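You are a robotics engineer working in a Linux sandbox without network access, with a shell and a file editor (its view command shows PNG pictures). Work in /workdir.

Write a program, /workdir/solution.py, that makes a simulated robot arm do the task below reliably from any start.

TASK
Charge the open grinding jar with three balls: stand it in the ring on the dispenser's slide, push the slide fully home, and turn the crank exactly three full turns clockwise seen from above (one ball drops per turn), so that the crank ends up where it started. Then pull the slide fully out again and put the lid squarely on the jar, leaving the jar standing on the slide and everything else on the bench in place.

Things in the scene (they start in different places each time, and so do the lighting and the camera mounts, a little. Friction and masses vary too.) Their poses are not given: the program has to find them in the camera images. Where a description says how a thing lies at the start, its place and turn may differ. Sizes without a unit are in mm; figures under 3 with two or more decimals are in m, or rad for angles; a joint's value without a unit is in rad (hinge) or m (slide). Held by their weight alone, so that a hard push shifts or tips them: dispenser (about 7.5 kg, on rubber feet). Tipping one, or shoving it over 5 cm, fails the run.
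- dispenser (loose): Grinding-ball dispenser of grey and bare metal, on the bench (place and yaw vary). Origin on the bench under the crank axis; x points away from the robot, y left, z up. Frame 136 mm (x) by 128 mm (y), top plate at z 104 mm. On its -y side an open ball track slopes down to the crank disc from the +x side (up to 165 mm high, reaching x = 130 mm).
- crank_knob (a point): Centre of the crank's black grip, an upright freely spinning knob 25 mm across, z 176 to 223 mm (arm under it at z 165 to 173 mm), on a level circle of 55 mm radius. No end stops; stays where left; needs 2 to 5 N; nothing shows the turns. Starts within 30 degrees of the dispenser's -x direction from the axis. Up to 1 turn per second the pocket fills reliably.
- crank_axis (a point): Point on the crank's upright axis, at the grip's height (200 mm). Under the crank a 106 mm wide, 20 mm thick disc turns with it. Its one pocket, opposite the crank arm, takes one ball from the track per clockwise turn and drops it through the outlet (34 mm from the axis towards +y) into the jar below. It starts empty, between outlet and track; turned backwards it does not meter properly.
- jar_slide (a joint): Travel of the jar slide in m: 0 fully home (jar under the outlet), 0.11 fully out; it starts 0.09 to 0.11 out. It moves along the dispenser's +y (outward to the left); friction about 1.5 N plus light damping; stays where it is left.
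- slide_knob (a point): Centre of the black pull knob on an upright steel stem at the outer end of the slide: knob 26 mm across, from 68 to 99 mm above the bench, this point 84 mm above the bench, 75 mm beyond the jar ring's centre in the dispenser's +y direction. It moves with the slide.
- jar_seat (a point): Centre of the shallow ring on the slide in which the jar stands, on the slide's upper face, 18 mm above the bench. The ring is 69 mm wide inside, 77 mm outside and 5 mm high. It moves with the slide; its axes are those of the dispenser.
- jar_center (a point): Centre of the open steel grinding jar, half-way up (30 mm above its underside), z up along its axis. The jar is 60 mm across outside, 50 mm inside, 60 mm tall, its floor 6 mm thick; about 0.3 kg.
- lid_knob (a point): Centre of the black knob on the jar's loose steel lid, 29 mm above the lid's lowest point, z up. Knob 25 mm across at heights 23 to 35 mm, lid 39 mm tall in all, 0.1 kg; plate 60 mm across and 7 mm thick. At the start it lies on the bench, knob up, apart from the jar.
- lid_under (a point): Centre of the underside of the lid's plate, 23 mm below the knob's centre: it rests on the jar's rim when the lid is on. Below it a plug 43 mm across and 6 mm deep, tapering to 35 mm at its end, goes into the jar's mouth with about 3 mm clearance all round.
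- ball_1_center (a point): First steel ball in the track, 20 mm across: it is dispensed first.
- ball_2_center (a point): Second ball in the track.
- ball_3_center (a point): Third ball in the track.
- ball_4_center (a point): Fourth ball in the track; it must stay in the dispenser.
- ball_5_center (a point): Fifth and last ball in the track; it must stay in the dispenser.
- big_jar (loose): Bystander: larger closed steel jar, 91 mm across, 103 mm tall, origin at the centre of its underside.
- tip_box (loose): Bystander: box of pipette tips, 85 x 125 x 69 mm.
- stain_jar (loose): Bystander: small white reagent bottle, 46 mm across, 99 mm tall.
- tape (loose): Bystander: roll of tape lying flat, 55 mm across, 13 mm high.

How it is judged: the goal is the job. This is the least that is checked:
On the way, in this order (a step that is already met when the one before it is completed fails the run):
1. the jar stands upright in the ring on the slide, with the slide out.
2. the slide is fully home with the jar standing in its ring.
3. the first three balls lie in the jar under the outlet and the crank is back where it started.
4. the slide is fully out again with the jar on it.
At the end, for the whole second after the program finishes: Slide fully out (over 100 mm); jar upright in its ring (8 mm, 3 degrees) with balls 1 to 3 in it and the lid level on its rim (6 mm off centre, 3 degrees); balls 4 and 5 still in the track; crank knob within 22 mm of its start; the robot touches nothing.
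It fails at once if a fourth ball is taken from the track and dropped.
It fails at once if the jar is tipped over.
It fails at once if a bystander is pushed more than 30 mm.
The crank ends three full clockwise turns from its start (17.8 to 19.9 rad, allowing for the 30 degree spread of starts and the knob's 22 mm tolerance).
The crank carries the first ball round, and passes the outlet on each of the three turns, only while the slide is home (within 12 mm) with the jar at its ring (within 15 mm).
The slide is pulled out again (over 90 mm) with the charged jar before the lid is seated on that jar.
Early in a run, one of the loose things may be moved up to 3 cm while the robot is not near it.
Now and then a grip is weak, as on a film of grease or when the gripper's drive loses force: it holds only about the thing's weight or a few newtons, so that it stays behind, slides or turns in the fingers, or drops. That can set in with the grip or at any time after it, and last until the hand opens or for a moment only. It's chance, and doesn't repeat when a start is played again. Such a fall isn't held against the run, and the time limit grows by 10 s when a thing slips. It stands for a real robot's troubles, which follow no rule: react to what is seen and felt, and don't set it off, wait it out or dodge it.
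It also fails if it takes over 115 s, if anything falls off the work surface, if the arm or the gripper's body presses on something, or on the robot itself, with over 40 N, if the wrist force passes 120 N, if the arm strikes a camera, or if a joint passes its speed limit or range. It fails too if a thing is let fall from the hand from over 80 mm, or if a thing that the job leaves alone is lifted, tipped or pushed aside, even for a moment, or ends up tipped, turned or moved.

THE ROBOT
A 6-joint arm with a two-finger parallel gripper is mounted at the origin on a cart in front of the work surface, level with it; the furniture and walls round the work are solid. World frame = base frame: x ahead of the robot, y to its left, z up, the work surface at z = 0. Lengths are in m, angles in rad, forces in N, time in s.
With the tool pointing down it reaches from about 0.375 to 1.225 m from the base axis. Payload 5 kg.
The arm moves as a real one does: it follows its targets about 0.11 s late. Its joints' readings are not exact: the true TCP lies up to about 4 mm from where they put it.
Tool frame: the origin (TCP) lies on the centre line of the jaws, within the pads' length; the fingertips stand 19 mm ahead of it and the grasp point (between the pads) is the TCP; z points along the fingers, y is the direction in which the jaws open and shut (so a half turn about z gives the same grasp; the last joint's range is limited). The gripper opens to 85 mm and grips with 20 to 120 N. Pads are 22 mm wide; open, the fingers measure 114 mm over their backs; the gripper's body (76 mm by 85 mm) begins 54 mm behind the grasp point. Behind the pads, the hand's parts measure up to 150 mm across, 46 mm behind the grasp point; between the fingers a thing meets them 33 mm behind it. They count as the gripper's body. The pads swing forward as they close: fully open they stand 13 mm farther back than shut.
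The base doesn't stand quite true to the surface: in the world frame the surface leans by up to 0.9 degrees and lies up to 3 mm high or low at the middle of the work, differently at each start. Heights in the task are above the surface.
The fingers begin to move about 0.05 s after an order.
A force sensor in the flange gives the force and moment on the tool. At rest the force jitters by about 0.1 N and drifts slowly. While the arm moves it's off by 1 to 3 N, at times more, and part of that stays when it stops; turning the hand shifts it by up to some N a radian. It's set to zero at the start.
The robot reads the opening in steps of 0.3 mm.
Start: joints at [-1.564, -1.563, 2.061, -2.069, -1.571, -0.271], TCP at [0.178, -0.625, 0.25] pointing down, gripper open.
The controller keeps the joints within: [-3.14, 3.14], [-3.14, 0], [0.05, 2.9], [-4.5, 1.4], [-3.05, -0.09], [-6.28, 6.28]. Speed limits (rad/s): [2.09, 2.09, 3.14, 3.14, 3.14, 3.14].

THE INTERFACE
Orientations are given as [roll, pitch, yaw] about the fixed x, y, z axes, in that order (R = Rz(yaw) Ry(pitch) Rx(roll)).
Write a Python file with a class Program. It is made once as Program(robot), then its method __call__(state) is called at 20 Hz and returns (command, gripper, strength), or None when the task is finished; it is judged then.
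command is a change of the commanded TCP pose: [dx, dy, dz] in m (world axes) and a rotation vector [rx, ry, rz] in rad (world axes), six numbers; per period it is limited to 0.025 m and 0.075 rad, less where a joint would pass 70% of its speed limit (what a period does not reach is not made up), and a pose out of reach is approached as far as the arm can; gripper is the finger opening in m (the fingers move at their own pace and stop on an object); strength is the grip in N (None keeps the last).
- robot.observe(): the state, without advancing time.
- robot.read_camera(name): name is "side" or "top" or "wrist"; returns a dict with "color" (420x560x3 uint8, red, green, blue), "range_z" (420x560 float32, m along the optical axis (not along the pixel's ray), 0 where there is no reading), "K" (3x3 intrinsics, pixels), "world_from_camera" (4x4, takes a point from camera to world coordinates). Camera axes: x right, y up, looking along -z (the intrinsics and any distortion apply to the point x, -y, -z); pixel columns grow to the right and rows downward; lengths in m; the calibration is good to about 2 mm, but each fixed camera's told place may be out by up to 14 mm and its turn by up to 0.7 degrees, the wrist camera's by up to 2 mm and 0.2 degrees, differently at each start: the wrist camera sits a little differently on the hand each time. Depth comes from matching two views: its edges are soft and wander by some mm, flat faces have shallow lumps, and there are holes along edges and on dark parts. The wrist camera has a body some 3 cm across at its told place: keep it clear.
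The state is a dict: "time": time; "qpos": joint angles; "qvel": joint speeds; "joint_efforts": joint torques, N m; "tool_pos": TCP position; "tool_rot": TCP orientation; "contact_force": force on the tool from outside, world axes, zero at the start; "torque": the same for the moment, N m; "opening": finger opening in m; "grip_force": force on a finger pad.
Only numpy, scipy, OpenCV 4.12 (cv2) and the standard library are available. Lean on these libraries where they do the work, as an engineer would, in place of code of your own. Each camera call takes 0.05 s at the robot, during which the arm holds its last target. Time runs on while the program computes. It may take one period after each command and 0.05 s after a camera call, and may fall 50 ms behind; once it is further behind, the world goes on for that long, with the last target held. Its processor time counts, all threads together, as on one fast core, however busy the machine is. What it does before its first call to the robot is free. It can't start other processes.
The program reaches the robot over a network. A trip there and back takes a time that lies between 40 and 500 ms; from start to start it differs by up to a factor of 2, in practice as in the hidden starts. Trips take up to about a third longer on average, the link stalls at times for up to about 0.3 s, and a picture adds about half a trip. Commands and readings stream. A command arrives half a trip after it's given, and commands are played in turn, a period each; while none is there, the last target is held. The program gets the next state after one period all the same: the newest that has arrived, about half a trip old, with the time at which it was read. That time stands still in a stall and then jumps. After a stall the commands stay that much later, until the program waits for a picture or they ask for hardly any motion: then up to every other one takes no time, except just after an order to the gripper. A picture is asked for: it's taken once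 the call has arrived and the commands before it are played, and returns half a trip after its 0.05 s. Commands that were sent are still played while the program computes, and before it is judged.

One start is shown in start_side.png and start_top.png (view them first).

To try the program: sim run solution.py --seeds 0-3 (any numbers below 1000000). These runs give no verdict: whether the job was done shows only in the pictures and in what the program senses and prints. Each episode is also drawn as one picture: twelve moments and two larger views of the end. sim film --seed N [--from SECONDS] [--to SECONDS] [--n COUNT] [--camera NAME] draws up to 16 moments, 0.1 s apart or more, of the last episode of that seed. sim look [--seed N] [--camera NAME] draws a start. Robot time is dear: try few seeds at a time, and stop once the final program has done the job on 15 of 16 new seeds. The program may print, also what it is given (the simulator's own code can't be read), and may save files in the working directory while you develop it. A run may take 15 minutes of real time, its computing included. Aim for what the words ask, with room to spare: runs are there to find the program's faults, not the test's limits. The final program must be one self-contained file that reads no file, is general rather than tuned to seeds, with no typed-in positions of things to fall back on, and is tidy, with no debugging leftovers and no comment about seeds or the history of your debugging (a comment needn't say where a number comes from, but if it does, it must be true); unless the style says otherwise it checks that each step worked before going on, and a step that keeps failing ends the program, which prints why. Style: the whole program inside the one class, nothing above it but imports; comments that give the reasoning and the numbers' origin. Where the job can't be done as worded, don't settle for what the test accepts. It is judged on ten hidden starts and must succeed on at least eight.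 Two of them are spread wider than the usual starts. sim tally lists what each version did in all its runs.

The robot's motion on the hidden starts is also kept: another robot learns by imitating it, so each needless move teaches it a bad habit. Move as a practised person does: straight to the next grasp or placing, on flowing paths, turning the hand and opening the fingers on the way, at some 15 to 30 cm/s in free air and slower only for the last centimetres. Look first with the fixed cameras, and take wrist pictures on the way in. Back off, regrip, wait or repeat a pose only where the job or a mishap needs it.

View /workdir/start_side.png

View /workdir/start_top.png

```bash
cd /workdir; ls -la; sim --help; sim run --help; sim look --help; sim film --help; nproc; python3 -c "import cv2,scipy,numpy;print(cv2.__version__,scipy.__version__,numpy.__version__)"; python3 -c "import matplotlib"
```

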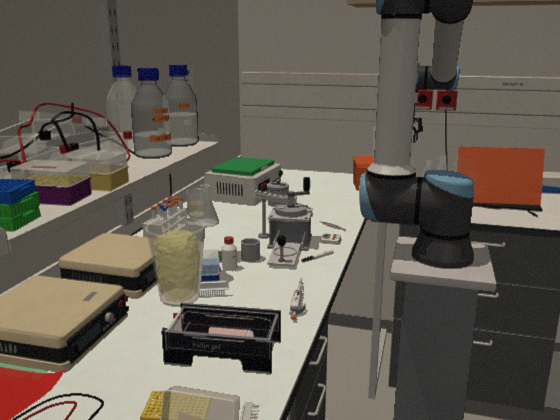

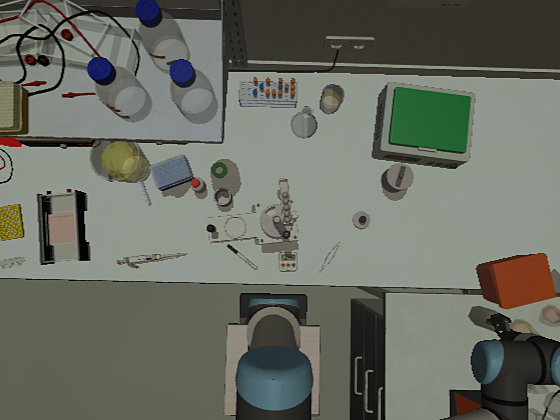

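```text
total 700
drwxr-xr-x  3 agent agent   4096 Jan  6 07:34 .
drwxr-xr-x 23 root  root    4096 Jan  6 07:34 ..
drwxr-xr-x  2 agent agent   4096 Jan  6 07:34 pics
-rw-r--r--  1 agent agent 393523 Jan  1  1970 start_side.png
-rw-r--r--  1 agent agent 306380 Jan  1  1970 start_top.png
usage: sim [-h] {run,look,film,tally} ...

positional arguments:
  {run,look,film,tally}

options:
  -h, --help            show this help message and exit
usage: sim run [-h] [--seeds SEEDS] [--film] program

positional arguments:
  program

options:
  -h, --help     show this help message and exit
  --seeds SEEDS
  --film
usage: sim look [-h] [--seed SEED] [--camera CAMERA]

options:
  -h, --help       show this help message and exit
  --seed SEED
  --camera CAMERA
usage: sim film [-h] [--seed SEED] [--from START] [--to STOP] [--n N]
                [--camera CAMERA]

options:
  -h, --help       show this help message and exit
  --seed SEED
  --from START
  --to STOP
  --n N
  --camera CAMERA
4
4.12.0 1.16.1 2.3.5
Traceback (most recent call last):
  File "<string>", line 1, in <module>
    import matplotlib
ModuleNotFoundError: No module named 'matplotlib'
```

```bash
cd /workdir; sim tally; sim look --seed 1; sim look --seed 2 --camera top; sim look --seed 2 --camera wrist; ls pics
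cat > grab.py <<'E'
import numpy as np, pickle, time
class Program:
    def __init__(s, robot):
        s.r=robot
    def __call__(s, st):
        d={'st':st}
        for n in ('top','side','wrist'):
            d[n]=s.r.read_camera(n); print(n, s.r.observe()['time'])
        print(st)
        import os
        os.makedirs('data',exist_ok=True)
        k=len(os.listdir('data'))
        pickle.dump(d,open(f'data/s{k}.pkl','wb'))
        print(k,{n:(d[n]['K'],d[n]['world_from_camera'],list(d[n].keys())) for n in ('top','side','wrist')})
        return None
E
sim run grab.py --seeds 0-0; ls data pics
```

```text
no runs yet
picture: /workdir/pics/look_1.png
picture: /workdir/pics/look_2.png
picture: /workdir/pics/look_3.png
look_1.png
look_2.png
look_3.png
seed 0: ran (2.43 s)
  peaks (forces smoothed over 0.04 s; joint_speed as a share of its limit): {'wrist_N': 0.03, 'joint_speed': 0.0}
  printed:
    top 0.25
    side 0.6417
    wrist 1.0083
    {'time': 0.0, 'qpos': array([-1.56400556, -1.56330291,  2.06121043, -2.06879789, -1.57080055,
           -0.27101436]), 'qvel': array([ 5.05984432e-04, -1.34983227e-04, -9.60778031e-04,  3.27065295e-05,
           -5.51542230e-04, -1.47211384e-04]), 'joint_efforts': array([-2.50867888e-01, -4.15468018e+01, -4.16388577e+01, -4.14990787e+00,
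           -6.82988835e-03,  2.07677856e-03]), 'tool_pos': array([ 0.1782478 , -0.62509425,  0.25034123]), 'tool_rot': array([ 3.14156341e+00, -8.94749248e-05, -1.29299120e+00]), 'contact_force': array([0., 0., 0.]), 'torque': array([-3.11766288e-05, -4.38665128e-04,  2.65353098e-04]), 'grip_force': 0.0, 'opening': 0.085408}
    0 {'top': (array([[419.0483177 ,   0.        , 279.01847374],
           [  0.        , 419.0483177 , 212.45471147],
           [  0.        ,   0.        ,   1.        ]]), array([[-0.00301245,  0.99683555, -0.07943426,  0.43809892],
           [-0.99996882, -0.00358269, -0.00703723,  0.00197544],
           [-0.00729955,  0.07941059,  0.99681527,  1.45294639],
           [ 0.        ,  0.        ,  0.        ,  1.        ]]), ['color', 'range_z', 'K', 'world_from_camera']), 'side': (array([[543.25883309,   0.        , 279.57820723],
           [  0.        , 543.25883309, 205.31506649],
           [  0.        ,   0.        ,   1.        ]]), array([[-0.963065  ,  0.06950505, -0.26014392,  0.03555543],
           [-0.26903543, -0.28860962,  0.91887128,  1.69927468],
           [-0.01121385,  0.9549207 ,  0.29664914,  0.67711182],
           [ 0.        ,  0.        ,  0.        ,  1.        ]]), ['color', 'range_z', 'K', 'world_from_camera']), 'wrist': (array([[414.59424656,   0.        , 276.48662834],
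           [  0.        , 414.59424656, 213.20821182],
           [  0.        ,   0.        ,   1.        ]]), array([[-0.96140832,  0.26547227,  0.07223929,  0.19118183],
           [-0.27512363, -0.92863958, -0.24886848, -0.69044088],
           [ 0.00101658, -0.25913896,  0.96583951,  0.37298567],
           [ 0.        ,  0.        ,  0.        ,  1.        ]]), ['color', 'range_z', 'K', 'world_from_camera'])}
1 run
data:
s0.pkl

pics:
look_1.png
look_2.png
look_3.png
```

View /workdir/pics/look_1.png

View /workdir/pics/look_2.png

View /workdir/pics/look_3.png

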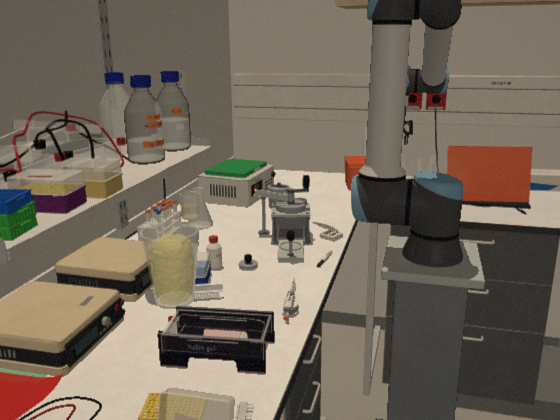

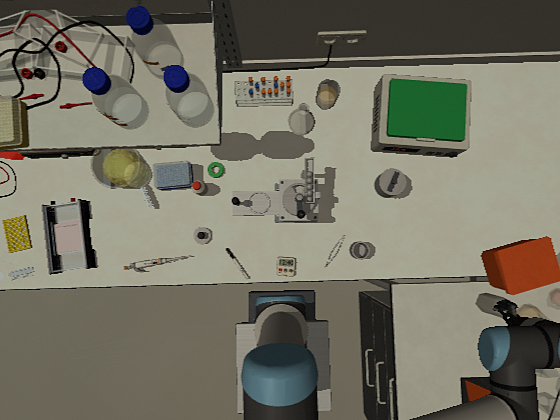

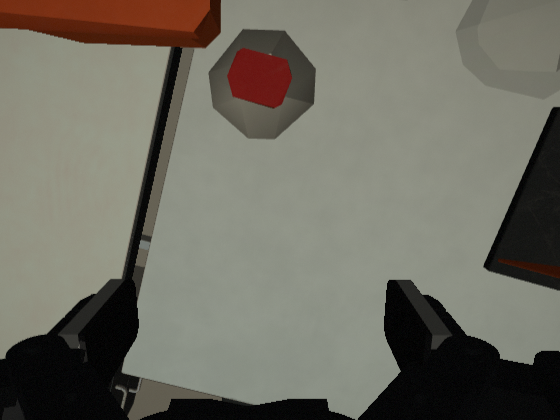

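```bash
cd /workdir; sed -i '/print(st)/d;/print(k,/d' grab.py; for s in 1 2 3 4 5 6 7 8 9 10 11; do sim run grab.py --seeds $s-$s | tr '\n' ' '; echo; done; ls data pics
cat > util.py <<'E'
import numpy as np, cv2, pickle
def load(k): return pickle.load(open(f'data/s{k}.pkl','rb'))
def cloud(f):
    z=f['range_z'];K=f['K'];T=f['world_from_camera']
    v,u=np.mgrid[:420,:560]
    P=np.stack([(u-K[0,2])/K[0,0]*z,-(v-K[1,2])/K[1,1]*z,-z],-1)
    return P@T[:3,:3].T+T[:3,3]
E
cat > v1.py <<'E'
from util import *
rows=[];rows2=[]
for k in range(12):
    d=load(k);f=d['top']
    c=f['color'][130:300,150:430,::-1]
    P=cloud(f); h=np.clip((P[...,2]+.02)/.25,0,1)
    h=cv2.applyColorMap((h*255).astype('u1'),cv2.COLORMAP_TURBO); h[f['range_z']==0]=0
    rows.append(cv2.resize(c,None,fx=2,fy=2,interpolation=cv2.INTER_CUBIC))
    rows2.append(cv2.resize(h[130:300,150:430],None,fx=2,fy=2,interpolation=cv2.INTER_NEAREST))
for n,r in (('a',rows),('b',rows2)):
    cv2.imwrite(f'{n}.png',np.vstack([np.hstack(r[i*3:i*3+3]) for i in range(4)]))
E
python3 v1.py
```

View /workdir/a.png

View /workdir/b.png

```text
seed 1: ran (2.15 s)   peaks (forces smoothed over 0.04 s; joint_speed as a share of its limit): {'wrist_N': 0.04, 'joint_speed': 0.0}   printed:     top 0.2     side 0.475     wrist 0.7833 1 run 
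seed 2: ran (2.25 s)   peaks (forces smoothed over 0.04 s; joint_speed as a share of its limit): {'wrist_N': 0.04, 'joint_speed': 0.0}   printed:     top 0.2583     side 0.5667     wrist 0.875 1 run 
seed 3: ran (2.33 s)   peaks (forces smoothed over 0.04 s; joint_speed as a share of its limit): {'wrist_N': 0.04, 'joint_speed': 0.0}   printed:     top 0.2417     side 0.5667     wrist 0.9417 1 run 
seed 4: ran (2.29 s)   peaks (forces smoothed over 0.04 s; joint_speed as a share of its limit): {'wrist_N': 0.04, 'joint_speed': 0.0}   printed:     top 0.2583     side 0.5583     wrist 0.8917 1 run 
seed 5: ran (2.62 s)   peaks (forces smoothed over 0.04 s; joint_speed as a share of its limit): {'wrist_N': 0.03, 'joint_speed': 0.0}   printed:     top 0.45     side 0.8333     wrist 1.2 1 run 
seed 6: ran (2.21 s)   peaks (forces smoothed over 0.04 s; joint_speed as a share of its limit): {'wrist_N': 0.03, 'joint_speed': 0.0}   printed:     top 0.175     side 0.5167     wrist 0.825 1 run 
seed 7: ran (2.62 s)   peaks (forces smoothed over 0.04 s; joint_speed as a share of its limit): {'wrist_N': 0.03, 'joint_speed': 0.0}   printed:     top 0.3     side 0.7667     wrist 1.1583 1 run 
seed 8: ran (2.35 s)   peaks (forces smoothed over 0.04 s; joint_speed as a share of its limit): {'wrist_N': 0.03, 'joint_speed': 0.0}   printed:     top 0.275     side 0.6083     wrist 0.9667 1 run 
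seed 9: ran (2.1 s)   peaks (forces smoothed over 0.04 s; joint_speed as a share of its limit): {'wrist_N': 0.03, 'joint_speed': 0.0}   printed:     top 0.1833     side 0.4417     wrist 0.725 1 run 
seed 10: ran (2.56 s)   peaks (forces smoothed over 0.04 s; joint_speed as a share of its limit): {'wrist_N': 0.03, 'joint_speed': 0.0}   printed:     top 0.2833     side 0.6667     wrist 1.1583 1 run 
seed 11: ran (2.49 s)   peaks (forces smoothed over 0.04 s; joint_speed as a share of its limit): {'wrist_N': 0.03, 'joint_speed': 0.0}   printed:     top 0.2917     side 0.7     wrist 1.0833 1 run 
data:
s0.pkl
s1.pkl
s10.pkl
s11.pkl
s2.pkl
s3.pkl
s4.pkl
s5.pkl
s6.pkl
s7.pkl
s8.pkl
s9.pkl

pics:
look_1.png
look_2.png
look_3.png
```

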